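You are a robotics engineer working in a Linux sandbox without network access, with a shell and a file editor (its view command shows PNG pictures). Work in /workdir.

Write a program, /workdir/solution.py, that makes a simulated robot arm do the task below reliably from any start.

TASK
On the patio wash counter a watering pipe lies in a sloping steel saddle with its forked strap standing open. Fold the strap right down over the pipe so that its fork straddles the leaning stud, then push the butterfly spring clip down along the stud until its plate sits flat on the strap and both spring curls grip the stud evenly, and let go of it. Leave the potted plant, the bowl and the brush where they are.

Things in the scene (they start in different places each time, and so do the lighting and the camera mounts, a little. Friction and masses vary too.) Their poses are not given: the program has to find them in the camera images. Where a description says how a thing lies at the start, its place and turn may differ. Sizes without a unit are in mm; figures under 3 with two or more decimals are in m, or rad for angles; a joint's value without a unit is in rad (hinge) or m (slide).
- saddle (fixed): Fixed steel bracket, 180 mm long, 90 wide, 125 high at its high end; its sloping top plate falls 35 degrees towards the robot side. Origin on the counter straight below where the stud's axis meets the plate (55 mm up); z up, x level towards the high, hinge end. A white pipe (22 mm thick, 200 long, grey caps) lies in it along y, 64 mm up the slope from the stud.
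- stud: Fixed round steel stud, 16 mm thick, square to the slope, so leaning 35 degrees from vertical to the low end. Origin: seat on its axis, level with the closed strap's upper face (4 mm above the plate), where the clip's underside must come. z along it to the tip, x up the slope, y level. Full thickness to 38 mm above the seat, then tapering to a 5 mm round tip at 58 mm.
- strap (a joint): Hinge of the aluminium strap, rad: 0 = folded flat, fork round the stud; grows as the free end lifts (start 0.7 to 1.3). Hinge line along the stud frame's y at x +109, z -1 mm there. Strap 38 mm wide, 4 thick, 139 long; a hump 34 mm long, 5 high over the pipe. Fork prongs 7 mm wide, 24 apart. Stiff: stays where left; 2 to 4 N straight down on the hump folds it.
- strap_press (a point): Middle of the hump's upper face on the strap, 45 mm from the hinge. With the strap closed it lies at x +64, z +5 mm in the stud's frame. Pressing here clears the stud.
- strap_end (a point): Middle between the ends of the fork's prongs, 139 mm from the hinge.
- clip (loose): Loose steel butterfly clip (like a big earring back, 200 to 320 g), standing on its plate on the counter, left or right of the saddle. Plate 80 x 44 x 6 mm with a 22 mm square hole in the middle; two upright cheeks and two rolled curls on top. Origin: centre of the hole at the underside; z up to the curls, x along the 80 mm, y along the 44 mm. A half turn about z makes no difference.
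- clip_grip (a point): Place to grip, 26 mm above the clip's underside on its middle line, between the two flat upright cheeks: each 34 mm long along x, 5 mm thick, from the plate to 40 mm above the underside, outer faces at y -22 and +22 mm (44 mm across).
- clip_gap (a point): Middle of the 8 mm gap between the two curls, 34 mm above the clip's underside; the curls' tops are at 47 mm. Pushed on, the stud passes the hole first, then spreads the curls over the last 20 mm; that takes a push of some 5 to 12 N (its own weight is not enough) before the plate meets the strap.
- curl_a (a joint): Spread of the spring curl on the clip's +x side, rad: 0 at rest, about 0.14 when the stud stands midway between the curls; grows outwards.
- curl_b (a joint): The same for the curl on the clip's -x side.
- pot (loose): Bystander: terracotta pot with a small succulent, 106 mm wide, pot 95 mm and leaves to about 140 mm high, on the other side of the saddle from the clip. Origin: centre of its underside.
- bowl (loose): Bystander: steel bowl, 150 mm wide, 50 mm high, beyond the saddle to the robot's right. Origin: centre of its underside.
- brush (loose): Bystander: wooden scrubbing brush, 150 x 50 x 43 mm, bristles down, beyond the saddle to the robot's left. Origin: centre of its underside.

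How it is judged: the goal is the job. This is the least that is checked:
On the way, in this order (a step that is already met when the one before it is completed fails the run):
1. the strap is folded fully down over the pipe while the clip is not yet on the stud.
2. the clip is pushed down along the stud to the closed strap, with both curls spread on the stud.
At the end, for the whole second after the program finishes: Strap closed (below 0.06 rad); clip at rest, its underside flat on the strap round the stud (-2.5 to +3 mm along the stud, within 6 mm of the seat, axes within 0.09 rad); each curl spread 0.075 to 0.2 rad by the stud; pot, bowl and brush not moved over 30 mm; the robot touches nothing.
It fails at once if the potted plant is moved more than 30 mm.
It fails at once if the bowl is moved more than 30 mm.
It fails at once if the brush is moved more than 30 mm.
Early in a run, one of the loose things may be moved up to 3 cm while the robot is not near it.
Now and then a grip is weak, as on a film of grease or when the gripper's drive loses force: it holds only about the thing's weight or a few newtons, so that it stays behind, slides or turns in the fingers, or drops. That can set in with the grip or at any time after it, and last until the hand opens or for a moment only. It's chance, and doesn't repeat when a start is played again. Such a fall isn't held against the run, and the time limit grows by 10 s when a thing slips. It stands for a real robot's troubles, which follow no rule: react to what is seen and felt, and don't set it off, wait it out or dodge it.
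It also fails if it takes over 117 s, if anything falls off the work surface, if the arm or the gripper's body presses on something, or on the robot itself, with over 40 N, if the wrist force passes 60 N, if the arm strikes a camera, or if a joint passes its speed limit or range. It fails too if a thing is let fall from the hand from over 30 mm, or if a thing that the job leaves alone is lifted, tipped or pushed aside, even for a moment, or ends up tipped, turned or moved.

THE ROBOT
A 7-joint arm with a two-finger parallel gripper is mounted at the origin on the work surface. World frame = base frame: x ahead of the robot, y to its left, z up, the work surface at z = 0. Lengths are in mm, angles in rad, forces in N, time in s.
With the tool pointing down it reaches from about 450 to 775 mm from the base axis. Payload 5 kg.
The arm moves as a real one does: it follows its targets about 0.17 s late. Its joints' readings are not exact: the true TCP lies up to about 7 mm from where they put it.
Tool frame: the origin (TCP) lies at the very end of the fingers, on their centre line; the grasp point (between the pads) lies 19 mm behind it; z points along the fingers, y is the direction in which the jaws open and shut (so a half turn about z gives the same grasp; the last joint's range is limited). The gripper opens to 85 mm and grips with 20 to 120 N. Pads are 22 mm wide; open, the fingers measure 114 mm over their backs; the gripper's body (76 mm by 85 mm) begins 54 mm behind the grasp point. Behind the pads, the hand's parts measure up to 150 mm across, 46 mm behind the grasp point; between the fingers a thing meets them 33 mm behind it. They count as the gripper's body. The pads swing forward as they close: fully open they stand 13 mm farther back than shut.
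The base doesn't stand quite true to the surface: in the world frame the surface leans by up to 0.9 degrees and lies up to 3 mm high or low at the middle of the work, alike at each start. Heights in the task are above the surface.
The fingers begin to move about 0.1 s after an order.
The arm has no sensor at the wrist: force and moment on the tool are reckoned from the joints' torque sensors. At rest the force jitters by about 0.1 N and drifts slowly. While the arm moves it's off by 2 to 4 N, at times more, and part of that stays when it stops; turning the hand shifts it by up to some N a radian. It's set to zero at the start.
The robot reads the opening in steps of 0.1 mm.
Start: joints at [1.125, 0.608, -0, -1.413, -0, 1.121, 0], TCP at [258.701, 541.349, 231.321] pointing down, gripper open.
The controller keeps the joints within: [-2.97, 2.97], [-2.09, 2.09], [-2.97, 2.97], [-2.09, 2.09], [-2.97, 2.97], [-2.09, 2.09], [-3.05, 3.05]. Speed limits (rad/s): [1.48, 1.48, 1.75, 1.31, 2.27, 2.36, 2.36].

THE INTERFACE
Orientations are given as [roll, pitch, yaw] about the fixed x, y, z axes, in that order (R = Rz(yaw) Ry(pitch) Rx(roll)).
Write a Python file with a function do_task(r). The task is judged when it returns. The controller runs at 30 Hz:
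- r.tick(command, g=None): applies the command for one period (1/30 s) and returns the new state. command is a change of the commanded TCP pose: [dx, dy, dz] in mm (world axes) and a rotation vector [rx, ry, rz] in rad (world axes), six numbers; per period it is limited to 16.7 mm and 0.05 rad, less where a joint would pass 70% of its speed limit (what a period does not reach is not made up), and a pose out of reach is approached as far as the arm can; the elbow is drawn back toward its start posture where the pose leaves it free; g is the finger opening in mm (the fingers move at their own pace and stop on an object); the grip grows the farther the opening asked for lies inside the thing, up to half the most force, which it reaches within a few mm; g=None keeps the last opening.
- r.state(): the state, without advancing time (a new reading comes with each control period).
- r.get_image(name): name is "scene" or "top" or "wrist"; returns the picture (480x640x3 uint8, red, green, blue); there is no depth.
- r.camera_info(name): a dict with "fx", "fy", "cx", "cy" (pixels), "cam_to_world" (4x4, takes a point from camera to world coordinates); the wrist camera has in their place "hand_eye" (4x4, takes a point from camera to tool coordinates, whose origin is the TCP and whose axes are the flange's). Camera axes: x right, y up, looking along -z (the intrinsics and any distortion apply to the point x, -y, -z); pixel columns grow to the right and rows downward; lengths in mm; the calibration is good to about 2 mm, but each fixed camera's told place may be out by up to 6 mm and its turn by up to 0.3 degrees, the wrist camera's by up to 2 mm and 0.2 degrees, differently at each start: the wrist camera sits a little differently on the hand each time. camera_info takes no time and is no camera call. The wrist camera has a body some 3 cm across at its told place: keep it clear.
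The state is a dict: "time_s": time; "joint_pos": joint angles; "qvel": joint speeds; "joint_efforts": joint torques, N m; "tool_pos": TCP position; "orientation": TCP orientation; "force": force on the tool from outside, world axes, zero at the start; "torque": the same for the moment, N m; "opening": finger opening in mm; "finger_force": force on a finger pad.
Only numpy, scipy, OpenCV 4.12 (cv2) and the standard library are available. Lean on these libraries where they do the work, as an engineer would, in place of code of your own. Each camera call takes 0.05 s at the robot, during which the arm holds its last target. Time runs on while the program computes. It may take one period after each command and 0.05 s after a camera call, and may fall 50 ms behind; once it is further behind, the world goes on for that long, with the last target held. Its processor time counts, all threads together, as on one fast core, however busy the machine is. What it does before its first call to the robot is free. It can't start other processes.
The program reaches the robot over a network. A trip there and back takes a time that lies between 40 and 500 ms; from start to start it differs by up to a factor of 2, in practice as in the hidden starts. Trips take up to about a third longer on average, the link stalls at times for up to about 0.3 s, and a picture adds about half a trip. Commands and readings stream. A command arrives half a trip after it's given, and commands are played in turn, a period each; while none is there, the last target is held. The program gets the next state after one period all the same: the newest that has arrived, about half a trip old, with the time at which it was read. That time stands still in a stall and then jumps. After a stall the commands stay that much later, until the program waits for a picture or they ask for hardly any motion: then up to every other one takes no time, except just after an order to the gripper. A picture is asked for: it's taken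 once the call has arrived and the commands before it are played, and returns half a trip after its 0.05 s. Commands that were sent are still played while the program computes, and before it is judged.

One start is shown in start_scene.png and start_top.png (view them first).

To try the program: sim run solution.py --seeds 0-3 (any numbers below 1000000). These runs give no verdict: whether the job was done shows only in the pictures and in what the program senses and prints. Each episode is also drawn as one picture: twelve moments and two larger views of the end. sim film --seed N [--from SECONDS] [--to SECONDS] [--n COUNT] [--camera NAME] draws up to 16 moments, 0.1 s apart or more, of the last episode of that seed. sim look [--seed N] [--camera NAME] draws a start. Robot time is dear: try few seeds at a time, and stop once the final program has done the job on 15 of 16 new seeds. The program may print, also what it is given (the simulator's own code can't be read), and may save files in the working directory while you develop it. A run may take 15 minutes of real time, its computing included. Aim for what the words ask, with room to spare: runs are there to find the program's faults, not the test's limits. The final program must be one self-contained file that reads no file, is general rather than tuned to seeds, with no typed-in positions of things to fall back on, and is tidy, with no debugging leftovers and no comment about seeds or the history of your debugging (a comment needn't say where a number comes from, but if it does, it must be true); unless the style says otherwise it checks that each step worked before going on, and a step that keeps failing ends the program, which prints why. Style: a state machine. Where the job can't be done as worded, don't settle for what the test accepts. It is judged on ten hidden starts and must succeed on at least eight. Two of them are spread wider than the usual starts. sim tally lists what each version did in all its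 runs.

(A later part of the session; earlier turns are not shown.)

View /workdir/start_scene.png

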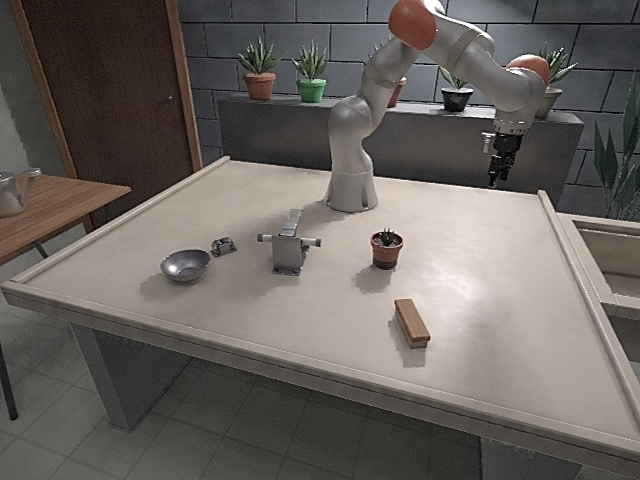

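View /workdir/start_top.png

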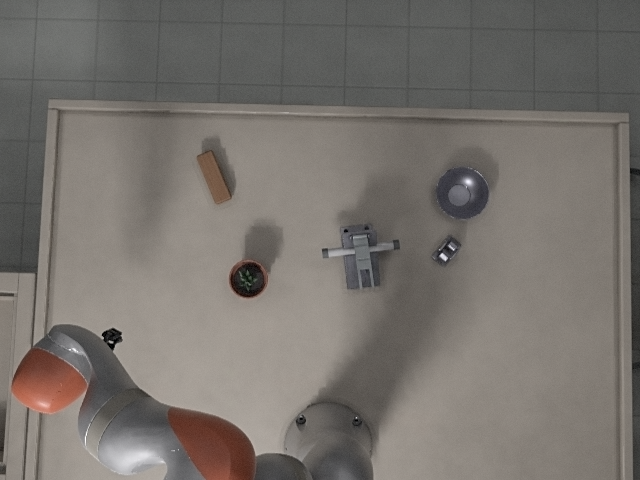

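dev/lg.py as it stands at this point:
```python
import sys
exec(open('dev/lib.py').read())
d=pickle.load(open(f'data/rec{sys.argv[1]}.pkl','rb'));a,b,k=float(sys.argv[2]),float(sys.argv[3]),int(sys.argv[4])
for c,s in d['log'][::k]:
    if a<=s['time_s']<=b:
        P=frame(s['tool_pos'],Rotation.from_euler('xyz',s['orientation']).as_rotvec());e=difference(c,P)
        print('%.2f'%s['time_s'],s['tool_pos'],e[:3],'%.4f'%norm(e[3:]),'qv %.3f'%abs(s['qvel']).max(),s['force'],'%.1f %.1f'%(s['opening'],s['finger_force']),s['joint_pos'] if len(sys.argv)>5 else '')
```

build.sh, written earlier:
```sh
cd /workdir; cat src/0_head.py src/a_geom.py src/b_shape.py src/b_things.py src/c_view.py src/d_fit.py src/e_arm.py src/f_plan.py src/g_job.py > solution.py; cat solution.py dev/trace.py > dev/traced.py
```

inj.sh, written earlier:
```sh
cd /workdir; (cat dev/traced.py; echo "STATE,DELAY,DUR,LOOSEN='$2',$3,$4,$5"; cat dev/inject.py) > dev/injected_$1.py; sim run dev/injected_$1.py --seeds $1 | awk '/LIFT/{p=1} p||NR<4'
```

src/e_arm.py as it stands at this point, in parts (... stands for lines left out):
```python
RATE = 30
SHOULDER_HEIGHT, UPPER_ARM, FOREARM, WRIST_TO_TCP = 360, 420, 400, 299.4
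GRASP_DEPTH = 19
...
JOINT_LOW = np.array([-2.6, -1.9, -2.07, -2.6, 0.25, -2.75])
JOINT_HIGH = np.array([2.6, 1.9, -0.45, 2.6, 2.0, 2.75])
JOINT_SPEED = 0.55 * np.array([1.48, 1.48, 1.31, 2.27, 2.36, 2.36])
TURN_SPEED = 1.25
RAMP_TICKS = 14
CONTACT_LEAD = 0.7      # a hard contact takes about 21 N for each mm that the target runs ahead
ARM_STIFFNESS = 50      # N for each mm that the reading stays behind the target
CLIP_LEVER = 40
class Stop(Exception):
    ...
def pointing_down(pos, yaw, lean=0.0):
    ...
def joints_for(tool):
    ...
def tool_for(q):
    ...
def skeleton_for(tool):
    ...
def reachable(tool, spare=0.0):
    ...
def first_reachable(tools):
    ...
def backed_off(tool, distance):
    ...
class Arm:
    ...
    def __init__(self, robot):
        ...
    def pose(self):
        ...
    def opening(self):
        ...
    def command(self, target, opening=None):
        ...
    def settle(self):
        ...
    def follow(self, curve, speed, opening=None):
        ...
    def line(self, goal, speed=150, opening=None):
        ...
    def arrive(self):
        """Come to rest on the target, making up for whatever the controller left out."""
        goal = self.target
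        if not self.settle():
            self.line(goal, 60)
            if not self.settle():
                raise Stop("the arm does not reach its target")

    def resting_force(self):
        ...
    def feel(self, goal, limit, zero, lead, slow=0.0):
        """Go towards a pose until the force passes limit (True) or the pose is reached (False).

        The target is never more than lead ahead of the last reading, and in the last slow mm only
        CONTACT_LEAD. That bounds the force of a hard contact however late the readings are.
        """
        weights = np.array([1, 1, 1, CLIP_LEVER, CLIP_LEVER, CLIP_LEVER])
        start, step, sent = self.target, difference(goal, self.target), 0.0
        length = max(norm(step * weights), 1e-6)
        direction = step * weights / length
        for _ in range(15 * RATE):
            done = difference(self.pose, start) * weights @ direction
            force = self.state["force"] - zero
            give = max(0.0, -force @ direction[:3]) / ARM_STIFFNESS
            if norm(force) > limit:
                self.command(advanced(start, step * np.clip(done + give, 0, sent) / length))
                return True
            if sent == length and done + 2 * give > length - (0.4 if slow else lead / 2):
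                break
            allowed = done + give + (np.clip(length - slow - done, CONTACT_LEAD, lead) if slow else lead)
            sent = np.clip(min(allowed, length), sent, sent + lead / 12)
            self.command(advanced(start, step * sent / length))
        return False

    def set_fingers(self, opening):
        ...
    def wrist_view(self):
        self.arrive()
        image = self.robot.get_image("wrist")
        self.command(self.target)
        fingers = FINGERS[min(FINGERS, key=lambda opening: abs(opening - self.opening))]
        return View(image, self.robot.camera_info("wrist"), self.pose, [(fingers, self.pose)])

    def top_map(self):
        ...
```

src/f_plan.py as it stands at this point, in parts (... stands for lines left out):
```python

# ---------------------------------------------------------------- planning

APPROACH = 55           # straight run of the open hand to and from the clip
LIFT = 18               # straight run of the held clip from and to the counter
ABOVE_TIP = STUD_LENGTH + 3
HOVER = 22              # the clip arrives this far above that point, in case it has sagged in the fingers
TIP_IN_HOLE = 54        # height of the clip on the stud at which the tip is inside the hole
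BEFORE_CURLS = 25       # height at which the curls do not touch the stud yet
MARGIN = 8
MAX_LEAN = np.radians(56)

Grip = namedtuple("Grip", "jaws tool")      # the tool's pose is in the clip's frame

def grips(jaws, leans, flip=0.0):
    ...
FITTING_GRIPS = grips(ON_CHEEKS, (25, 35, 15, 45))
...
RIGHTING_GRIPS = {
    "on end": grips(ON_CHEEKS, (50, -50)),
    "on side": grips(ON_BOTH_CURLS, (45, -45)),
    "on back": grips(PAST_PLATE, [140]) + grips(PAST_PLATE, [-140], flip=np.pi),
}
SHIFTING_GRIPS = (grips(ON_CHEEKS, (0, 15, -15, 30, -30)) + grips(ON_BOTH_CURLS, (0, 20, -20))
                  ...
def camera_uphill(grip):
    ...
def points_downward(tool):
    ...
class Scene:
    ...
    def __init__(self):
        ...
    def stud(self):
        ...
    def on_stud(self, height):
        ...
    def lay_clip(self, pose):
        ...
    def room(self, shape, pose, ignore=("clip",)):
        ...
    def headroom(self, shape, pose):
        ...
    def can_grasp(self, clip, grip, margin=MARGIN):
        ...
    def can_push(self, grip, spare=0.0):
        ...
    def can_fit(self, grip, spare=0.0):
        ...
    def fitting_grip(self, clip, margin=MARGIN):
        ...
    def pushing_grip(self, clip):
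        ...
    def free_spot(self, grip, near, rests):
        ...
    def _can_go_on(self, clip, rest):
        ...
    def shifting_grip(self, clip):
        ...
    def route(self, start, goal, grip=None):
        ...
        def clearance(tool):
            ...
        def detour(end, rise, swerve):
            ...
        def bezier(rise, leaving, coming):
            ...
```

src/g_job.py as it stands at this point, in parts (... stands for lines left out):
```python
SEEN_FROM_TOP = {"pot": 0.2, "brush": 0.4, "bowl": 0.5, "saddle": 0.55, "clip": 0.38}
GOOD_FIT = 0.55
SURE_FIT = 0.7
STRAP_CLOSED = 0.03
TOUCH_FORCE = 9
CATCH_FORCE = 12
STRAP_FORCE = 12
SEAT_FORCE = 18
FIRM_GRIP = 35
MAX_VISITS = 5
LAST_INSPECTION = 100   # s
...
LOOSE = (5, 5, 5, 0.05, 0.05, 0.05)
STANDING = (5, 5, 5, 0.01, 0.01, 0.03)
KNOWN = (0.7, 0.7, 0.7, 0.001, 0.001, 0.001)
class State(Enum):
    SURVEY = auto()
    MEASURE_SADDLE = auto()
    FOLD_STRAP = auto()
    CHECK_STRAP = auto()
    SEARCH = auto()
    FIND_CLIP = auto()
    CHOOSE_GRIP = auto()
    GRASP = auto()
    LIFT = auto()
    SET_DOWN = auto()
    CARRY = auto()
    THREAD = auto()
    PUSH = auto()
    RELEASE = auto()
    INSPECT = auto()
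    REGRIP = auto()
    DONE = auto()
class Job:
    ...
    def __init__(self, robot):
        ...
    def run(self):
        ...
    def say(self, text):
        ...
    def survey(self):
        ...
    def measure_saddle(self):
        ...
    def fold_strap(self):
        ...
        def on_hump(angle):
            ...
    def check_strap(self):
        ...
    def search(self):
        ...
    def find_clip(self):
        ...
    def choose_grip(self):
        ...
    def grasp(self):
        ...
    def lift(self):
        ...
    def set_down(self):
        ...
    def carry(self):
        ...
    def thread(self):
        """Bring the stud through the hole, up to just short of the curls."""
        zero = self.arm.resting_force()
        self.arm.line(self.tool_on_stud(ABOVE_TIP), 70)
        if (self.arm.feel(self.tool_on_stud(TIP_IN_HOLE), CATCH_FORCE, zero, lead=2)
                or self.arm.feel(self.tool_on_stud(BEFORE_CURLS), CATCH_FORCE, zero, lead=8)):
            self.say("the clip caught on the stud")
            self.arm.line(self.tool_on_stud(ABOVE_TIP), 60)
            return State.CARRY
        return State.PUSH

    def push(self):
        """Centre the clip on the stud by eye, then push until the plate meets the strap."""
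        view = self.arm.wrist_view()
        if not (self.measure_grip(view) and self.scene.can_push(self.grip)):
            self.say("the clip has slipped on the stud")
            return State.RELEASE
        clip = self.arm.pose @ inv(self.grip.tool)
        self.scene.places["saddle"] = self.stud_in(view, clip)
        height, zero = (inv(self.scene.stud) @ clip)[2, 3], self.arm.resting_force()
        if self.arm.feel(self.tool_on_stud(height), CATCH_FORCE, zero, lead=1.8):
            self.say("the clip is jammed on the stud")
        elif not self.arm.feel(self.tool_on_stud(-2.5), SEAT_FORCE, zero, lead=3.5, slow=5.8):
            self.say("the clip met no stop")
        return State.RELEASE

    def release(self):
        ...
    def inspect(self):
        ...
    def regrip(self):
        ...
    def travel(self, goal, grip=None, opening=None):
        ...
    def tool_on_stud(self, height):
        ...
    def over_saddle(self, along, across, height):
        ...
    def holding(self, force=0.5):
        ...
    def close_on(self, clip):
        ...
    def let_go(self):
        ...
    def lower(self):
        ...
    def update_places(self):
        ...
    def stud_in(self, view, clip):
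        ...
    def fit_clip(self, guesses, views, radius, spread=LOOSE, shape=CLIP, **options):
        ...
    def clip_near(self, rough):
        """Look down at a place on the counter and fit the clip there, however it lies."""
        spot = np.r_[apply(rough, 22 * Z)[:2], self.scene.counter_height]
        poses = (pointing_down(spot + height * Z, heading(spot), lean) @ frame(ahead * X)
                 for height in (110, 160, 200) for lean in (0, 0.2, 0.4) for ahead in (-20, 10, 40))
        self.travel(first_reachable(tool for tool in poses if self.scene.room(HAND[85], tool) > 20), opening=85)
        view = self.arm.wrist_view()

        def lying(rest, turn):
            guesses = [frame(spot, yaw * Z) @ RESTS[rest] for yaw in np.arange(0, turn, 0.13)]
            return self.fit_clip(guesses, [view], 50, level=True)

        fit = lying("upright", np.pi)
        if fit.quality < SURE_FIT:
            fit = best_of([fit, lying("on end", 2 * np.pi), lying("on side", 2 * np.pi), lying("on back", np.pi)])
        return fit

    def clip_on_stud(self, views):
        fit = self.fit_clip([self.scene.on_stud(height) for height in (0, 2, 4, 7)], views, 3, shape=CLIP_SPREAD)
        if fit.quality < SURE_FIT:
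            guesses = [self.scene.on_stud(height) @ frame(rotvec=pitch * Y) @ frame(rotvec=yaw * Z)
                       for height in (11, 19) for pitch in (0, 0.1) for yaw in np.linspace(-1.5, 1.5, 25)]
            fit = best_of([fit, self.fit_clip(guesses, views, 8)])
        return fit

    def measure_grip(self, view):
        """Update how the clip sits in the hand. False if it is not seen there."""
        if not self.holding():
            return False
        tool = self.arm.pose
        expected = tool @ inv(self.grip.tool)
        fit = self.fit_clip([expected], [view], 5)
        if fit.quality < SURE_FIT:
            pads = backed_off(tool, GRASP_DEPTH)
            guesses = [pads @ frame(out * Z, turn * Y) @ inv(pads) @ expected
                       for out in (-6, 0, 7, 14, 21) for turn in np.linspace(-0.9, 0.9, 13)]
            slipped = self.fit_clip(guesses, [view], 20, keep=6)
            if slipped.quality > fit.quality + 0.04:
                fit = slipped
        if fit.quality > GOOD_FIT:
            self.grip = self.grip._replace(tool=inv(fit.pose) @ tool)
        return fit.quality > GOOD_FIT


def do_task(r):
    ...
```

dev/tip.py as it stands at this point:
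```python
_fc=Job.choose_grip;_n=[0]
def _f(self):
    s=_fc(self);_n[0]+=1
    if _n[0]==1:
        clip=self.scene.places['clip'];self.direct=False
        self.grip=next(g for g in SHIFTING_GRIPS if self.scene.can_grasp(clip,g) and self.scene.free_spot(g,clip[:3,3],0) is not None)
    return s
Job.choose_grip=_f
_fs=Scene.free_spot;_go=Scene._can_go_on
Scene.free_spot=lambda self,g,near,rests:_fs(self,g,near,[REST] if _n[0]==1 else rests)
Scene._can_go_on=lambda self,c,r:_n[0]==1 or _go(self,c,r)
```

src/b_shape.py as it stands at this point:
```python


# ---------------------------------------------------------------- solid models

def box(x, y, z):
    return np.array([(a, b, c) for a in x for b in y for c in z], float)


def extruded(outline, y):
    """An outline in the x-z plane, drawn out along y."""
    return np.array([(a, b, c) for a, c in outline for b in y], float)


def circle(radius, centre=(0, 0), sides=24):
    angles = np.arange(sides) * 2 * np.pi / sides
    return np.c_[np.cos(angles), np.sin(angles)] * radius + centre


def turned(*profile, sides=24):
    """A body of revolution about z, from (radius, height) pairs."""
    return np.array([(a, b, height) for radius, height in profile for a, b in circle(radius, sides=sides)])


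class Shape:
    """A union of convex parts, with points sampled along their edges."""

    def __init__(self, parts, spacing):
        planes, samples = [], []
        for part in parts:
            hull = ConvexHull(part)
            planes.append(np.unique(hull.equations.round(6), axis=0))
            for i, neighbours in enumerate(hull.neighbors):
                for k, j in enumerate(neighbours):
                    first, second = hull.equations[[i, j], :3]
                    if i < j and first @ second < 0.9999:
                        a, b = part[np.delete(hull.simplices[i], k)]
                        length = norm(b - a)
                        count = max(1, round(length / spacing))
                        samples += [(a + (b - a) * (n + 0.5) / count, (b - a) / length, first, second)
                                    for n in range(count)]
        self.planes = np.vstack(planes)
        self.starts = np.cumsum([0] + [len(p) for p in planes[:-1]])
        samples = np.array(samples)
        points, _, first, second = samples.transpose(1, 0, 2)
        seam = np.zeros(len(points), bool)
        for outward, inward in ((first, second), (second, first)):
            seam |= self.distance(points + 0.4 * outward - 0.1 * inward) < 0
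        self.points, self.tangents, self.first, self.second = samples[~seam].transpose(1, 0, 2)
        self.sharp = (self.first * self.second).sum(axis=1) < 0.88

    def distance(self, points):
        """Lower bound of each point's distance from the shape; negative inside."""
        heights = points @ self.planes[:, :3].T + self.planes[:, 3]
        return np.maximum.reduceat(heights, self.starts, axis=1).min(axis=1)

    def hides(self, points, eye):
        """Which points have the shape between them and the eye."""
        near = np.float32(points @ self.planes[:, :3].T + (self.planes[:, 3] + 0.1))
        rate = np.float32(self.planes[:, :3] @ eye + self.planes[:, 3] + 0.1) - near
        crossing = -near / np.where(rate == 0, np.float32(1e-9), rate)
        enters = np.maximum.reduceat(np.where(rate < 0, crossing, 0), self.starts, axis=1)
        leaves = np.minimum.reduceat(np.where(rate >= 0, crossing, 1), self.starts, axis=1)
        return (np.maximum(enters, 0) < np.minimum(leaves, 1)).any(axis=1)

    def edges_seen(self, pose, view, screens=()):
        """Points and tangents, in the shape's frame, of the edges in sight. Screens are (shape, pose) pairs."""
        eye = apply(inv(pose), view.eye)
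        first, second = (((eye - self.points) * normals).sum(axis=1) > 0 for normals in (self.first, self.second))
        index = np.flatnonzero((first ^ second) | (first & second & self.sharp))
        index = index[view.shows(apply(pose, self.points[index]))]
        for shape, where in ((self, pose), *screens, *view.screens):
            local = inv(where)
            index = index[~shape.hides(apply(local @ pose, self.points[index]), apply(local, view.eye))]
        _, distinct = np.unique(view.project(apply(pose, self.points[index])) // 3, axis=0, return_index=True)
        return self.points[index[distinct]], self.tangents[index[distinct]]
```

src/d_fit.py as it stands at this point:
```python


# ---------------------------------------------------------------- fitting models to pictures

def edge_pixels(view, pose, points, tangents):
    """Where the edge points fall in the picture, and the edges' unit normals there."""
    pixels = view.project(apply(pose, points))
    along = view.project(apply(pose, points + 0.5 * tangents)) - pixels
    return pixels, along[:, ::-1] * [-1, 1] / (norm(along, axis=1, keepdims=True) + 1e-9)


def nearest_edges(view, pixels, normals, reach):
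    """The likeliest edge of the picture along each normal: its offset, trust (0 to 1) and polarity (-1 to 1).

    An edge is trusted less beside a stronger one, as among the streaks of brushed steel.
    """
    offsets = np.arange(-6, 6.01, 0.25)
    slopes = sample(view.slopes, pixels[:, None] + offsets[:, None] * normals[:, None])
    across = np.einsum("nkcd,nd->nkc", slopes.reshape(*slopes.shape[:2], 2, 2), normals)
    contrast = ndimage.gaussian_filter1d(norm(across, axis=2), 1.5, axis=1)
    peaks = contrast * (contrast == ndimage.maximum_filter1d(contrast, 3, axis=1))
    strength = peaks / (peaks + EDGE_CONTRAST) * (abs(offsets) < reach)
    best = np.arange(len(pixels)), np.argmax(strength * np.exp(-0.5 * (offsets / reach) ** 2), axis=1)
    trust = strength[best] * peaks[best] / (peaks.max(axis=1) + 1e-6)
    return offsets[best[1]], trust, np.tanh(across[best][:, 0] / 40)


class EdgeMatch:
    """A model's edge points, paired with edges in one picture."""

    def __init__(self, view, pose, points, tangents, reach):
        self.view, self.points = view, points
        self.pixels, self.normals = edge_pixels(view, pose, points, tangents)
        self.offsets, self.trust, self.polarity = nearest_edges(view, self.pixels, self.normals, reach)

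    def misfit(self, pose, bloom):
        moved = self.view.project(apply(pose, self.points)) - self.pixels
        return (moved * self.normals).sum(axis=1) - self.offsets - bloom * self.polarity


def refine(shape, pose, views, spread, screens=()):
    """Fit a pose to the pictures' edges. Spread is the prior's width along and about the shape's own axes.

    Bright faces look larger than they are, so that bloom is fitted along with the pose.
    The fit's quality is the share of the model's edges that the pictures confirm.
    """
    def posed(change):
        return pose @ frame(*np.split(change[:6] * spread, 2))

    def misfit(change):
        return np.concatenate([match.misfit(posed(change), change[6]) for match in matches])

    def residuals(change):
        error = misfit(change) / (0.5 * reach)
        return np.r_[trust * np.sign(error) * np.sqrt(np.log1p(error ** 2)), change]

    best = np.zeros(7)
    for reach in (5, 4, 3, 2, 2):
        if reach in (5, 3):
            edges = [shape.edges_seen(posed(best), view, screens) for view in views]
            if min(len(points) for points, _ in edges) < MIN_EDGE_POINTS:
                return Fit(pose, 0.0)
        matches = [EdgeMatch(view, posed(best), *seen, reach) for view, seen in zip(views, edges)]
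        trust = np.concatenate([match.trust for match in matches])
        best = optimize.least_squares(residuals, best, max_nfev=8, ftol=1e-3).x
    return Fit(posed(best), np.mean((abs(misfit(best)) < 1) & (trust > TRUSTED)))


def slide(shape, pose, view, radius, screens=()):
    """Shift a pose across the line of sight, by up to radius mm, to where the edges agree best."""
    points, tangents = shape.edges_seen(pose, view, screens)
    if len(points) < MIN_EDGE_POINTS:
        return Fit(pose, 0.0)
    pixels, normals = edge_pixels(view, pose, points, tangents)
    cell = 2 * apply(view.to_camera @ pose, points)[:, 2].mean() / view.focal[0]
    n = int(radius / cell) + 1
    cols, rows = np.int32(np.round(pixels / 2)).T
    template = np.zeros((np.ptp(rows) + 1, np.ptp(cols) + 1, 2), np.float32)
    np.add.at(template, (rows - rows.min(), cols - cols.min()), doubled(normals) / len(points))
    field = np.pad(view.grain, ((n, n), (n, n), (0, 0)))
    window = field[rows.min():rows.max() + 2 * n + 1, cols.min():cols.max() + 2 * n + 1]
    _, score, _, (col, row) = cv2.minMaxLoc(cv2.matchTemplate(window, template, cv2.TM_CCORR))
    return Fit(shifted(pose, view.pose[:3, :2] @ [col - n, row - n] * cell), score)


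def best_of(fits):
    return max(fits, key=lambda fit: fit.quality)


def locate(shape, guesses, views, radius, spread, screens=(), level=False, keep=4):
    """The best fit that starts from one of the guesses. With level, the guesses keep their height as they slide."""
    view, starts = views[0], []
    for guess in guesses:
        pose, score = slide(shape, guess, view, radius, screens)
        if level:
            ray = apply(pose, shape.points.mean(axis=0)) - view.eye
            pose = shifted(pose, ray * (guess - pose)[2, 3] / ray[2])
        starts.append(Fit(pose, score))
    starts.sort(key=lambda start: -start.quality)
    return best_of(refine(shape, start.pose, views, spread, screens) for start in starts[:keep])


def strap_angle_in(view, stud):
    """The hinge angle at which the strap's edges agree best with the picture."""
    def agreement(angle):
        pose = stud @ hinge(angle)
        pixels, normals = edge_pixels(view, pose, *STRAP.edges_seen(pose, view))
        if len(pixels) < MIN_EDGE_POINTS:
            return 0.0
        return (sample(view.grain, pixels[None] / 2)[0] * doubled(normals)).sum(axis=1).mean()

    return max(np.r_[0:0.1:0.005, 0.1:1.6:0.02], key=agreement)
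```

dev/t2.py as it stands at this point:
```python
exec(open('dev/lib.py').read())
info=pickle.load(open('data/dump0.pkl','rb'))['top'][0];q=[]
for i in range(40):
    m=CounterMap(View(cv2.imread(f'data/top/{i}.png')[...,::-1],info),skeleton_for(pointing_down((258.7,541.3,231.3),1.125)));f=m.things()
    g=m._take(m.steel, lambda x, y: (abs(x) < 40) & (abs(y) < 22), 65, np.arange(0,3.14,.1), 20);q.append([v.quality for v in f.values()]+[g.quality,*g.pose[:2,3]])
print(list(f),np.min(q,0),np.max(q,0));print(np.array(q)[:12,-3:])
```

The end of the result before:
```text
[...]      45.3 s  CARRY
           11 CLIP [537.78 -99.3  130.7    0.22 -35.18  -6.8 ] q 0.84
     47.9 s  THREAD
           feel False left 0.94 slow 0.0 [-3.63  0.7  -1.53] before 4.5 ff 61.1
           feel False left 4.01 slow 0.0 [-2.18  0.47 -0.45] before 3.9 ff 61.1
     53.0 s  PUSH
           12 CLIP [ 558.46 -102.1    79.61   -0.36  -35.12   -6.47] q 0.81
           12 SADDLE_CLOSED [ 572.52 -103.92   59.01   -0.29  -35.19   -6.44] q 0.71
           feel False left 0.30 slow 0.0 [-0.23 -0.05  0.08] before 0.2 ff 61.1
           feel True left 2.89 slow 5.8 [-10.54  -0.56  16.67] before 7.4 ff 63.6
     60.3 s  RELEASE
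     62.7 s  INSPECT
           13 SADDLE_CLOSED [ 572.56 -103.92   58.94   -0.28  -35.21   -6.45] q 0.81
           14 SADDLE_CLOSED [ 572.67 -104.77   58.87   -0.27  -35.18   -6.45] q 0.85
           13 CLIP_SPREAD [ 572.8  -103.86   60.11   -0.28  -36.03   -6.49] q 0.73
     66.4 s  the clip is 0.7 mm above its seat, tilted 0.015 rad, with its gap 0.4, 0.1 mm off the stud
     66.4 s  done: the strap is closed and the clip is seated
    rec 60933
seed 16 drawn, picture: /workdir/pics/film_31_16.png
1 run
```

```bash
cd /workdir; python3 - <<'E'
exec(open('dev/sub.py').read())
sub('src/e_arm.py',('"""Go towards a pose until the force passes limit (True) or the pose is reached (False).','"""Go to a pose, but stop and return True if the force passes limit or the fingers lose their hold.'),
('''        direction = step * weights / length
''','''        direction, opening = step * weights / length, self.opening
'''),('if norm(force) > limit:','if norm(force) > limit or abs(self.opening - opening) > 3:'),
('''        self.arrive()
        image =''','''        self.settle()
        image ='''))
sub('src/f_plan.py',('TIP_IN_HOLE = 54        # height of the clip on the stud at which the tip is inside the hole','PAST_TIP = 47           # height on the stud from which a slipping clip can no longer slide out of the fingers'))
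between('src/g_job.py','        if (self.arm.feel(self.tool_on_stud(TIP_IN_HOLE)','        if self.arm.feel(self.tool_on_stud(height)','''        if (self.arm.feel(self.tool_on_stud(PAST_TIP), CATCH_FORCE, zero, lead=2)
                or self.arm.feel(self.tool_on_stud(BEFORE_CURLS), CATCH_FORCE, zero, lead=8)):
            self.say("the clip has caught on the stud or left the fingers")
            self.arm.line(shifted(self.arm.target, 3 * self.scene.stud[:3, 2]))
        return State.PUSH

    def push(self):
        """Centre the clip on the stud by eye, then push until the plate meets the strap."""
        view = self.arm.wrist_view()
        if not self.measure_grip(view):
            self.say("the clip is no longer in the hand")
            return State.RELEASE
        clip = self.arm.pose @ inv(self.grip.tool)
        self.scene.places["saddle"] = self.stud_in(view, clip)
        along, across, height = (inv(self.scene.stud) @ clip)[:3, 3]
        if height > STUD_LENGTH - 2 or max(abs(along), abs(across)) > 10:
            self.say("the stud is not in the hole")
            self.arm.line(shifted(self.arm.target, max(3, ABOVE_TIP - height) * self.scene.stud[:3, 2]), 60)
            return State.CARRY
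        if not self.scene.can_push(self.grip):
            self.say("the clip has slipped too far to be pushed")
            return State.RELEASE
        zero = self.arm.resting_force()
''')
sub('dev/tip.py',("s=_fc(self);_n[0]+=1","s=_fc(self);_n[0]=1 if _n[0]<2 and self.scene.places['clip'][2,2]>.9 else 2"))
E
sh build.sh; sh dev/inj.sh 15 thread 0.2 0.12 45.5 | awk '/THREAD/{p=1} p||NR<3'; sh dev/inj.sh 17 thread 0.05 0.07 44.8| awk '/THREAD/{p=1} p||NR<3'; (cat dev/traced.py; echo "REST='on end'"; cat dev/tip.py) > dev/tipped_5.py; sim run dev/tipped_5.py --seeds 5 | awk '/FIND_CLIP/{p=1} p||NR<3' | cut -c1-140;
```

```text
seed 15: ran (97.45 s, 7.81 s of it while the program computed)
  peaks (forces smoothed over 0.04 s; joint_speed as a share of its limit): {'wrist_N': 24.46, 'joint_speed': 0.36}
     34.4 s  THREAD
           feel True left 30.04 slow 0.0 [-0.87 -1.    2.45] before 2.8 ff 0.0
     35.3 s  the clip has caught on the stud or left the fingers
     35.8 s  PUSH
     37.1 s  the clip is no longer in the hand
     37.1 s  RELEASE
     39.6 s  INSPECT
           9 SADDLE_CLOSED [506.63  95.67  57.29   0.3  -35.2  -20.66] q 0.82
           10 SADDLE_CLOSED [506.22  96.06  56.56   0.28 -35.15 -20.62] q 0.65
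           9 CLIP_SPREAD [505.99  97.98  58.9   -0.16 -38.02 -17.68] q 0.27
           9 CLIP [497.32 101.54  66.98   1.31 -29.96 -12.37] q 0.68
     44.0 s  the clip is 13.8 mm above its seat, tilted 0.133 rad, with its gap -0.1, -1.3 mm off the stud
     44.0 s  REGRIP
           feel False left 3.48 slow 0.0 [ 8.31 -3.63 -7.54] before 14.5 ff 64.0
     50.1 s  PUSH
           11 CLIP [492.71 104.18  74.32  -0.72 -32.11 -14.24] q 0.80
           11 SADDLE_CLOSED [506.07  95.87  57.25   0.31 -35.17 -20.63] q 0.73
           feel True left 2.46 slow 0.0 [-1.08 11.91 -2.56] before 12.2 ff 63.7
     53.5 s  the clip is jammed on the stud
     53.5 s  RELEASE
     56.0 s  INSPECT
           12 SADDLE_CLOSED [506.6   95.88  57.5    0.33 -35.17 -20.64] q 0.78
           13 SADDLE_CLOSED [506.26  96.01  56.13   0.29 -35.16 -20.63] q 0.70
           12 CLIP_SPREAD [506.1  100.74  61.64   2.   -35.51 -21.53] q 0.36
           12 CLIP [493.78 100.95  69.53  -7.34 -29.33 -12.01] q 0.37
     61.1 s  the clip is not on the stud
     61.1 s  SEARCH
     63.8 s  the clip is not on the counter
     66.4 s  INSPECT
           15 SADDLE_CLOSED [506.51  95.77  57.34   0.32 -35.17 -20.62] q 0.74
           16 SADDLE_CLOSED [506.29  95.92  56.01   0.28 -35.17 -20.62] q 0.70
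           15 CLIP_SPREAD [505.28 101.38  59.83   2.03 -34.7  -21.33] q 0.33
           15 CLIP [494.74 103.97  70.33 -10.5  -29.15 -10.55] q 0.39
     70.9 s  the clip is not on the stud
     70.9 s  SEARCH
     73.5 s  the clip is not on the counter
     76.1 s  INSPECT
           18 SADDLE_CLOSED [506.52  95.7   57.32   0.33 -35.17 -20.62] q 0.75
           19 SADDLE_CLOSED [506.29  95.94  56.09   0.29 -35.16 -20.62] q 0.68
           18 CLIP_SPREAD [506.21 100.33  62.22   0.86 -35.74 -20.42] q 0.33
           18 CLIP [494.8  104.17  70.28 -10.13 -29.15 -10.73] q 0.39
     80.6 s  the clip is not on the stud
     80.6 s  SEARCH
     83.3 s  the clip is not on the counter
     85.9 s  INSPECT
           21 SADDLE_CLOSED [506.53  95.7   57.33   0.33 -35.17 -20.62] q 0.73
           22 SADDLE_CLOSED [506.36  95.96  56.14   0.29 -35.16 -20.62] q 0.69
           21 CLIP_SPREAD [505.63 101.19  60.37   2.32 -35.06 -21.78] q 0.34
           21 CLIP [494.53 103.38  70.22 -11.6  -28.99  -9.93] q 0.42
     90.5 s  the clip is not on the stud
     90.5 s  SEARCH
     93.1 s  the clip is not on the counter
     95.7 s  stopped in INSPECT: no success after 5 tries
    rec 26949
seed 15 drawn, picture: /workdir/pics/film_32_15.png
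1 run
seed 17: ran (88.62 s, 8.69 s of it while the program computed)
  peaks (forces smoothed over 0.04 s; joint_speed as a share of its limit): {'wrist_N': 22.66, 'joint_speed': 0.52}
     28.4 s  THREAD
           feel True left 18.51 slow 0.0 [11.95 -1.96 12.05] before 17.1 ff 64.6
     29.4 s  the clip has caught on the stud or left the fingers
     29.9 s  PUSH
           8 CLIP [561.39 -99.91 111.36   0.33 -33.16  -5.75] q 0.43
           8 CLIP [ 565.26 -100.24   92.56    0.54  -41.5    -5.98] q 0.79
           8 SADDLE_CLOSED [ 595.5  -103.29   59.68   -0.17  -35.7    -5.65] q 0.74
     32.0 s  the clip has slipped too far to be pushed
     32.0 s  RELEASE
     34.9 s  INSPECT
           9 SADDLE_CLOSED [ 596.15 -103.45   59.31   -0.17  -35.7    -5.64] q 0.67
           10 SADDLE_CLOSED [ 596.37 -104.12   59.23   -0.18  -35.68   -5.65] q 0.65
           9 CLIP_SPREAD [ 594.65 -103.21   62.96   -1.18  -34.91   -5.41] q 0.29
           9 CLIP [ 584.71 -107.27   73.6    21.21  -29.42  -40.09] q 0.24
     39.6 s  the clip is not on the stud
     39.6 s  SEARCH
     43.0 s  the clip is not on the counter
     45.9 s  INSPECT
           12 SADDLE_CLOSED [ 596.14 -103.51   59.25   -0.18  -35.7    -5.64] q 0.67
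           13 SADDLE_CLOSED [ 596.41 -104.14   59.23   -0.18  -35.68   -5.65] q 0.65
           12 CLIP_SPREAD [ 594.48 -103.06   62.6    -1.02  -34.62   -5.31] q 0.28
           12 CLIP [ 592.49 -102.47   65.73   -0.41  -36.08   -5.8 ] q 0.26
     50.3 s  the clip is not on the stud
     50.3 s  SEARCH
     53.6 s  the clip is not on the counter
     56.5 s  INSPECT
           15 SADDLE_CLOSED [ 596.09 -103.49   59.18   -0.18  -35.7    -5.64] q 0.69
           16 SADDLE_CLOSED [ 596.43 -104.08   59.18   -0.18  -35.68   -5.65] q 0.65
           15 CLIP_SPREAD [ 594.42 -103.1    62.72   -0.96  -34.51   -5.01] q 0.28
           15 CLIP [ 592.52 -102.31   65.9    -0.06  -35.89   -6.19] q 0.27
     60.4 s  the clip is not on the stud
     60.4 s  SEARCH
     63.7 s  the clip is not on the counter
     66.7 s  INSPECT
           18 SADDLE_CLOSED [ 596.09 -103.54   59.21   -0.17  -35.7    -5.64] q 0.69
           19 SADDLE_CLOSED [ 596.41 -104.16   59.2    -0.18  -35.68   -5.65] q 0.65
           18 CLIP_SPREAD [ 594.59 -103.03   62.89   -0.94  -34.68   -5.25] q 0.28
           18 CLIP [ 592.63 -102.41   66.03   -0.32  -36.25   -6.01] q 0.27
     70.6 s  the clip is not on the stud
     70.6 s  SEARCH
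     74.0 s  the clip is not on the counter
     76.9 s  INSPECT
           21 SADDLE_CLOSED [ 596.09 -103.46   59.21   -0.17  -35.7    -5.64] q 0.68
           22 SADDLE_CLOSED [ 596.39 -104.13   59.17   -0.18  -35.68   -5.65] q 0.65
           21 CLIP_SPREAD [ 594.95 -103.11   64.41   -0.95  -35.02   -5.19] q 0.28
           21 CLIP [ 592.47 -102.23   65.84    0.    -35.7    -6.22] q 0.27
     80.7 s  the clip is not on the stud
     80.7 s  SEARCH
     84.1 s  the clip is not on the counter
     87.0 s  stopped in INSPECT: no success after 5 tries
    rec 818
seed 17 drawn, picture: /workdir/pics/film_33_17.png
1 run
seed 5: ran (66.19 s, 2.11 s of it while the program computed)
  peaks (forces smoothed over 0.04 s; joint_speed as a share of its limit): {'wrist_N': 21.62, 'joint_speed': 0.53}
     13.9 s  FIND_CLIP
           4 CLIP [349.81 377.1   -5.47   1.27   0.41 105.7 ] q 0.70
     16.7 s  CHOOSE_GRIP
     16.7 s  GRASP
           5 CLIP [347.9  374.17  -7.29   0.26   0.04 105.64] q 0.88
     22.4 s  LIFT
           6 CLIP [347.04 373.67  10.69  -0.06   0.15 105.44] q 0.78
     24.1 s  SET_DOWN
           7 CLIP [ 366.11  310.81   72.14 -179.28  -81.76  132.09] q 0.84
           feel True left 5.07 slow 8.0 [-0.97  0.77 10.13] before 2.3 ff 62.7
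     34.2 s  CHOOSE_GRIP
     34.2 s  GRASP
           8 CLIP [ 366.41  311.26   34.17 -178.92  -81.73  132.2 ] q 0.87
     38.7 s  LIFT
           9 CLIP [367.52 311.35  52.31 178.61 -81.83 134.64] q 0.77
     40.4 s  CARRY
           10 CLIP [541.56  41.14 126.96  -0.83 -35.71  -9.07] q 0.88
     44.0 s  THREAD
           feel False left 1.07 slow 0.0 [-0.93 -0.14  2.01] before 3.2 ff 64.5
           feel False left 3.76 slow 0.0 [-1.1  -1.7   2.42] before 4.8 ff 64.5
     50.4 s  PUSH
           11 CLIP [562.35  37.88  76.13   0.14 -35.68  -9.65] q 0.86
           11 SADDLE_CLOSED [575.82  35.02  55.06   0.06 -35.61  -9.58] q 0.76
           feel False left 0.69 slow 0.0 [-0.61  0.01  0.05] before 0.6 ff 64.5
           feel True left 2.97 slow 5.8 [-7.56  0.65 17.23] before 13.7 ff 66.2
     58.0 s  RELEASE
     60.5 s  INSPECT
           12 SADDLE_CLOSED [576.45  35.24  55.48   0.06 -35.61  -9.57] q 0.83
           13 SADDLE_CLOSED [576.07  35.56  54.86   0.06 -35.6   -9.55] q 0.75
           12 CLIP_SPREAD [575.42  35.15  55.82  -0.06 -35.49  -9.4 ] q 0.72
     64.4 s  the clip is 0.9 mm above its seat, tilted 0.002 rad, with its gap 0.2, 0.1 mm off the stud
     64.4 s  done: the strap is closed and the clip is seated
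    rec 3490
seed 5 drawn, picture: /workdir/pics/film_34_5.png
1 run
```

```bash
cd /workdir; python3 -c "
import pickle,cv2,numpy as np
o=[]
for n,ks in ((26949,(9,11,12)),(818,(8,9,10))):
    d=pickle.load(open(f'data/rec{n}.pkl','rb'));o.append(np.hstack([d['views'][k][0][:,40:600,::-1] for k in ks]))
cv2.imwrite('m.png',np.vstack(o))"; cp data/rec26949.pkl data/hang15.pkl; cp data/rec818.pkl data/hang17.pkl; python3 dev/lg.py 26949 46 55.5 6
```

View /workdir/m.png

```text
46.02 [482.48 161.01 132.57] [ -2.63 -57.07  -4.62] 0.1245 qv 0.350 [ 1.39 -1.3   2.91] 68.0 0.0 
46.25 [481.25 132.05 130.21] [ -1.09 -28.1   -5.77] 0.0616 qv 0.405 [ 0.07 -2.23  0.83] 68.0 0.0 
46.45 [480.23 111.23 128.55] [  1.28  -7.26 -19.33] 0.0167 qv 0.233 [-0.98 -1.44  2.12] 68.0 0.0 
46.64 [479.91 104.83 127.96] [  3.14  -0.83 -36.04] 0.0023 qv 0.036 [-0.27 -2.94  1.31] 68.0 0.0 
46.84 [480.32 104.06 123.27] [  4.08  -0.04 -46.57] 0.0002 qv 0.113 [-0.88 -2.41  2.57] 68.0 0.0 
47.05 [481.63 104.   108.53] [  3.09   0.03 -35.35] 0.0001 qv 0.175 [-0.73 -1.19  1.25] 68.0 0.0 
47.25 [483.12 104.01  91.6 ] [  1.61   0.02 -18.43] 0.0000 qv 0.182 [-1.31 -1.64  2.47] 68.0 0.0 
47.45 [484.26 104.03  77.83] [ 0.46  0.01 -4.65] 0.0001 qv 0.100 [-0.06 -3.22  0.3 ] 68.0 0.0 
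47.65 [484.61 104.02  73.66] [ 0.11  0.01 -0.49] 0.0001 qv 0.014 [-0.13 -2.82  2.41] 68.0 0.0 
47.83 [484.67 104.    73.23] [ 0.05  0.03 -0.05] 0.0001 qv 0.013 [ 0.34 -2.63  2.22] 68.0 0.0 
48.05 [484.69 104.02  73.17] [0.03 0.01 0.01] 0.0000 qv 0.010 [ 0.6  -2.45  2.51] 68.0 0.0 
48.24 [484.71 104.05  73.16] [ 0.01 -0.02  0.01] 0.0001 qv 0.004 [ 0.52 -2.41  2.58] 68.0 0.0 
48.42 [484.63 104.01  73.14] [0.09 0.02 0.03] 0.0002 qv 0.026 [-0.55 -4.87  2.92] 50.0 2.0 
48.65 [484.17 103.26  73.07] [0.55 0.77 0.11] 0.0020 qv 0.008 [ -6.13 -14.18  10.19] 43.4 65.8 
48.85 [484.17 103.22  73.08] [0.28 0.91 0.5 ] 0.0021 qv 0.007 [ -6.27 -13.81  10.12] 43.4 65.7 
49.04 [484.15 103.27  73.06] [-1.32  1.46  2.97] 0.0020 qv 0.008 [ -6.22 -13.74  10.19] 43.4 65.7 
49.24 [484.18 103.19  73.09] [-2.74  2.04  5.04] 0.0020 qv 0.005 [ -5.87 -14.41  10.15] 43.4 65.8 
49.44 [483.81 103.41  73.81] [-2.74  1.96  4.89] 0.0017 qv 0.026 [ -2.21 -15.19   2.16] 43.4 64.5 
49.64 [482.46 103.86  75.92] [-2.66  1.98  4.7 ] 0.0016 qv 0.035 [  0.61 -16.11  -2.52] 43.4 63.7 
49.84 [481.36 104.3   77.68] [-2.68  1.95  4.63] 0.0016 qv 0.013 [ -0.68 -16.65  -1.3 ] 43.4 63.8 
50.05 [480.81 104.51  78.77] [-2.13  1.74  3.54] 0.0015 qv 0.021 [  0.9  -16.83   0.82] 43.4 63.9 
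50.23 [479.89 104.89  80.54] [-1.21  1.36  1.77] 0.0015 qv 0.033 [  1.93 -18.24   3.35] 43.4 64.1 
50.45 [478.64 105.35  82.01] [0.04 0.9  0.3 ] 0.0014 qv 0.008 [ -0.45 -17.59   1.86] 43.4 64.2 
50.63 [478.45 105.4   82.14] [0.23 0.85 0.17] 0.0015 qv 0.009 [ -0.66 -17.04   1.25] 43.4 64.2 
50.83 [478.42 105.42  82.15] [0.26 0.83 0.16] 0.0015 qv 0.008 [ -0.8  -17.06   0.97] 43.4 64.2 
51.05 [478.45 105.42  82.18] [0.24 0.83 0.13] 0.0015 qv 0.004 [ -0.7  -17.52   1.17] 43.4 64.2 
51.24 [478.44 105.38  82.16] [0.24 0.87 0.14] 0.0016 qv 0.004 [ -0.66 -18.07   1.3 ] 43.4 64.3 
51.43 [478.45 105.37  82.17] [0.23 0.88 0.14] 0.0016 qv 0.004 [ -0.68 -18.05   1.27] 43.4 64.3 
51.65 [478.46 105.34  82.17] [0.22 0.91 0.14] 0.0016 qv 0.004 [ -0.81 -18.06   1.22] 43.4 64.3 
52.60 [478.43 105.35  82.14] [ 0.04 -0.04  0.04] 0.0033 qv 0.003 [ -0.83 -17.79   1.21] 43.4 64.3 
52.81 [478.43 105.36  82.16] [ 0.17 -0.44  0.15] 0.0230 qv 0.002 [ -0.79 -17.87   1.16] 43.4 64.3 
52.99 [478.44 105.35  82.18] [ 0.28 -0.76  0.25] 0.0395 qv 0.002 [ -0.79 -17.73   1.21] 43.4 64.3 
53.19 [478.47 105.42  82.18] [ 0.28 -0.9   0.27] 0.0373 qv 0.061 [ -1.38 -13.53   0.57] 43.4 64.0 
53.41 [478.59 105.39  82.31] [ 0.25 -1.16  0.24] 0.0335 qv 0.092 [-2.2  -7.79  0.03] 43.4 63.7 
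53.60 [478.73 105.35  82.45] [-0.1  -0.5  -0.11] 0.0101 qv 0.032 [-1.32 -5.44 -1.38] 43.4 63.7 
53.80 [478.8 105.3  82.5] [-0.17 -0.45 -0.16] 0.0171 qv 0.051 [-0.48 -4.45 -0.81] 43.4 63.7 
54.00 [478.78 105.24  82.54] [-0.15 -0.39 -0.2 ] 0.0230 qv 0.133 [-0.24 -4.59 -1.19] 43.4 63.7 
54.18 [478.7  105.4   82.41] [-0.07 -0.55 -0.07] 0.0035 qv 0.037 [-1.2  -7.95  0.3 ] 43.4 63.9 
54.38 [478.63 105.42  82.38] [-0.   -0.57 -0.04] 0.0008 qv 0.004 [-1.96 -8.5   0.9 ] 43.4 63.9 
54.61 [478.66 105.34  82.38] [-0.03 -0.49 -0.05] 0.0008 qv 0.003 [-1.86 -9.6   1.09] 43.4 63.9 
54.80 [478.61 105.36  82.35] [ 0.02 -0.51 -0.01] 0.0009 qv 0.002 [-1.63 -9.19 -0.45] 44.3 24.7 
55.00 [478.7  105.48  82.39] [-0.07 -0.63 -0.05] 0.0011 qv 0.003 [-1.4  -6.26  0.63] 45.6 1.6 
55.21 [478.85 105.7   82.49] [-0.22 -0.85 -0.15] 0.0016 qv 0.002 [-0.64 -4.41  2.79] 67.1 0.0 
55.40 [478.83 105.67  82.48] [-0.72 -0.81  5.  ] 0.0015 qv 0.002 [-0.58 -4.53  2.49] 68.0 0.0
```

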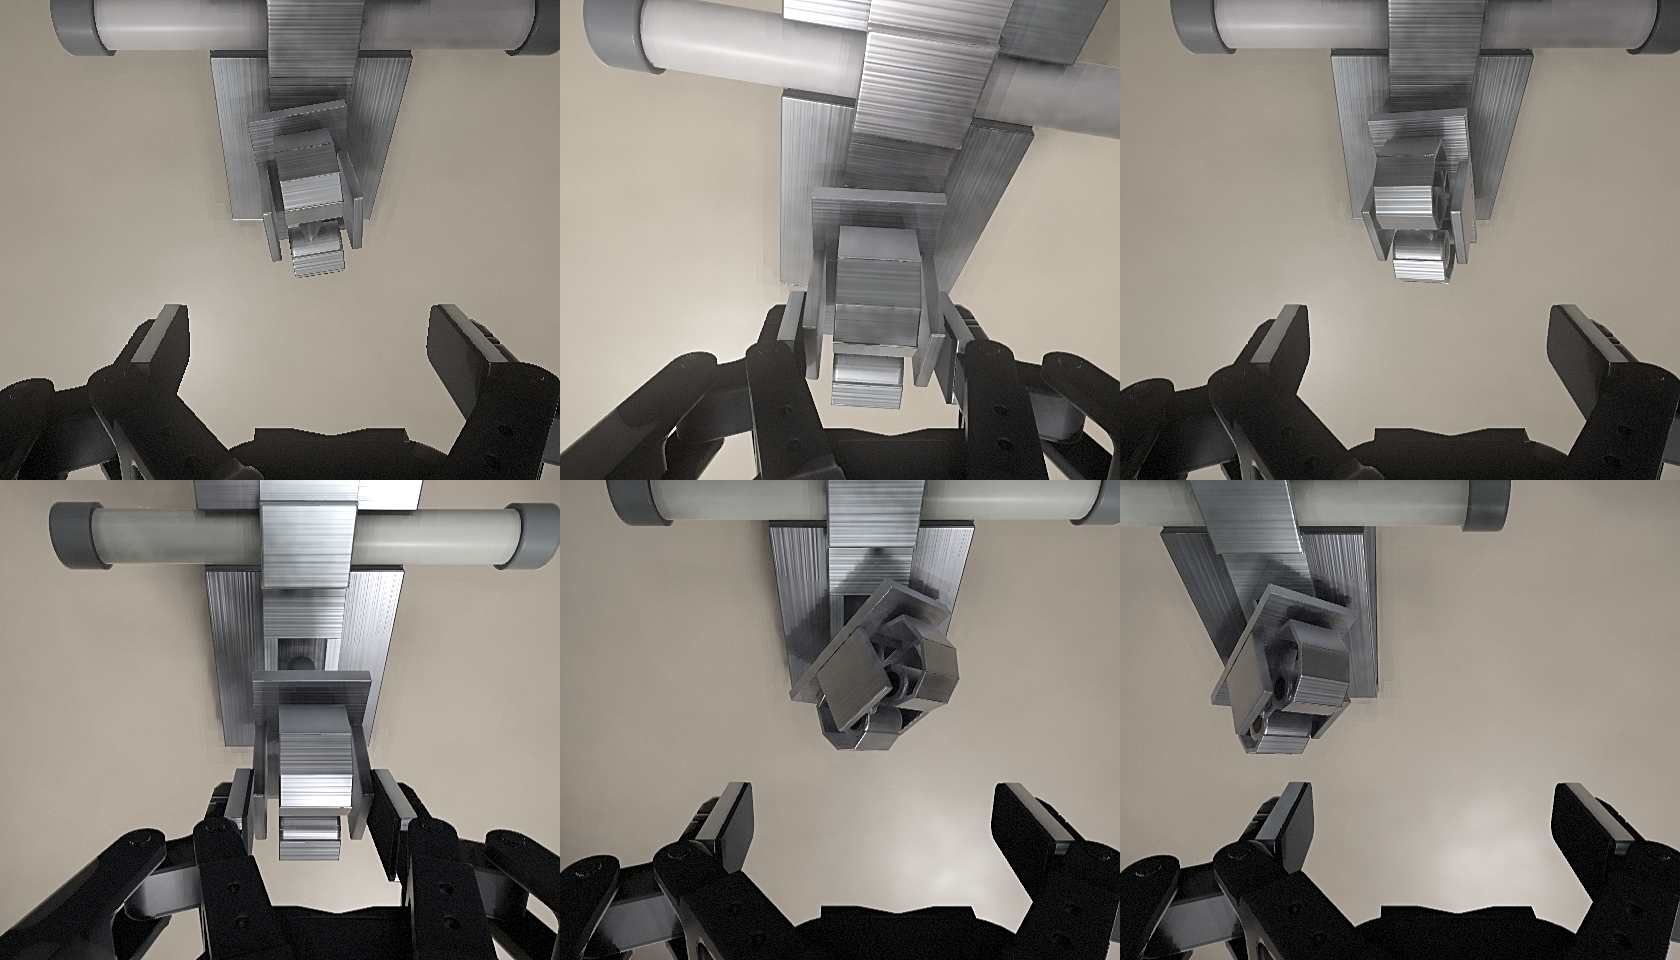

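```bash
cd /workdir; python3 - <<'E'
exec(open('dev/sub.py').read())
sub('src/b_shape.py',('def edges_seen(self, pose, view, screens=()):','def edges_seen(self, pose, view, screens=(), every=1):'),('(first & second & self.sharp))','(first & second & self.sharp))[::every]'))
sub('src/d_fit.py',('def slide(shape, pose, view, radius, screens=()):','def slide(shape, pose, view, radius):'),('points, tangents = shape.edges_seen(pose, view, screens)','points, tangents = shape.edges_seen(pose, view, every=2)'),('slide(shape, guess, view, radius, screens)','slide(shape, guess, view, radius)'))
between('src/g_job.py','        if fit.quality < SURE_FIT:\n            guesses = [self.scene.on_stud(height) @','    def measure_grip','''        for rolls, yaws in (((-0.15, 0, 0.15), np.linspace(-0.45, 0.45, 7)),
                            (np.linspace(-0.6, 0.6, 9), np.linspace(-1.5, 1.5, 21))):
            if fit.quality < GOOD_FIT + 0.07:
                guesses = [self.scene.on_stud(22) @ frame(rotvec=yaw * Z) @ frame(rotvec=(roll, pitch, 0))
                           for roll, pitch, yaw in product(rolls, (-0.12, 0, 0.12), yaws)]
                fit = best_of([fit, self.fit_hanging_clip(guesses, views)])
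        return fit

    def fit_hanging_clip(self, guesses, views):
        """A loose clip rolls and twists on the stud: find it in one picture, then its distance from both."""
        pose = self.fit_clip(guesses, views[:1], 16, keep=6).pose
        sight = (pose[:3, 3] - views[0].eye) / norm(pose[:3, 3] - views[0].eye)
        return self.fit_clip([shifted(pose, depth * sight) for depth in (-8, -4, 0, 4, 8)], views, 2, keep=5)

''')
E
sh build.sh; cat > dev/t_hang.py <<'E'
exec(open('dev/lib.py').read())
j=Job.__new__(Job);j.scene=Scene();o=[]
for f,i in (('hang15',9),('hang15',12),('hang15',21),('hang17',9),('rec39735',9),('rec3490',12)):
    d=pickle.load(open(f'data/{f}.pkl','rb'));j.scene.places=d['views'][i][4];vs=[RV(d,i),RV(d,i+1)]
    for v in vs:v.place(j.scene.stud@inv(j.stud_in(v,j.scene.stud))@v.pose)
    t=time.process_time();r=j.clip_on_stud(vs);g=j.scene.pushing_grip(r.pose);print(f,show(inv(j.scene.stud)@r.pose),r.quality,time.process_time()-t,g is not None);o.append(draw(vs[0],[(CLIP,r.pose,[])],2,(500,500)))
cv2.imwrite('m.png',np.vstack([np.hstack(o[:3]),np.hstack(o[3:])]))
E
OMP_NUM_THREADS=1 OPENBLAS_NUM_THREADS=1 python3 dev/t_hang.py
```

View /workdir/m.png

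```text
hang15 [-3.03  1.71 13.64  5.76  3.77  7.38] 0.671541057367829 0.94843885 True
hang15 [ -3.08  -0.91  18.48 -10.96   6.09  11.1 ] 0.7192982456140351 1.0321176020000002 True
hang15 [ -3.02  -0.88  18.51 -11.01   6.1   11.15] 0.7073684210526315 1.01279633 True
hang17 [ -2.38   1.57  15.14  19.69   4.82 -35.64] 0.7928709055876686 3.3091803879999997 True
rec39735 [-2.72  0.46 20.28 -0.03  5.68 -0.59] 0.7518557794273595 0.9108382619999995 True
rec3490 [ 0.11  0.06  0.84 -0.03  0.12  0.14] 0.7255965292841648 0.22379910200000097 True
```

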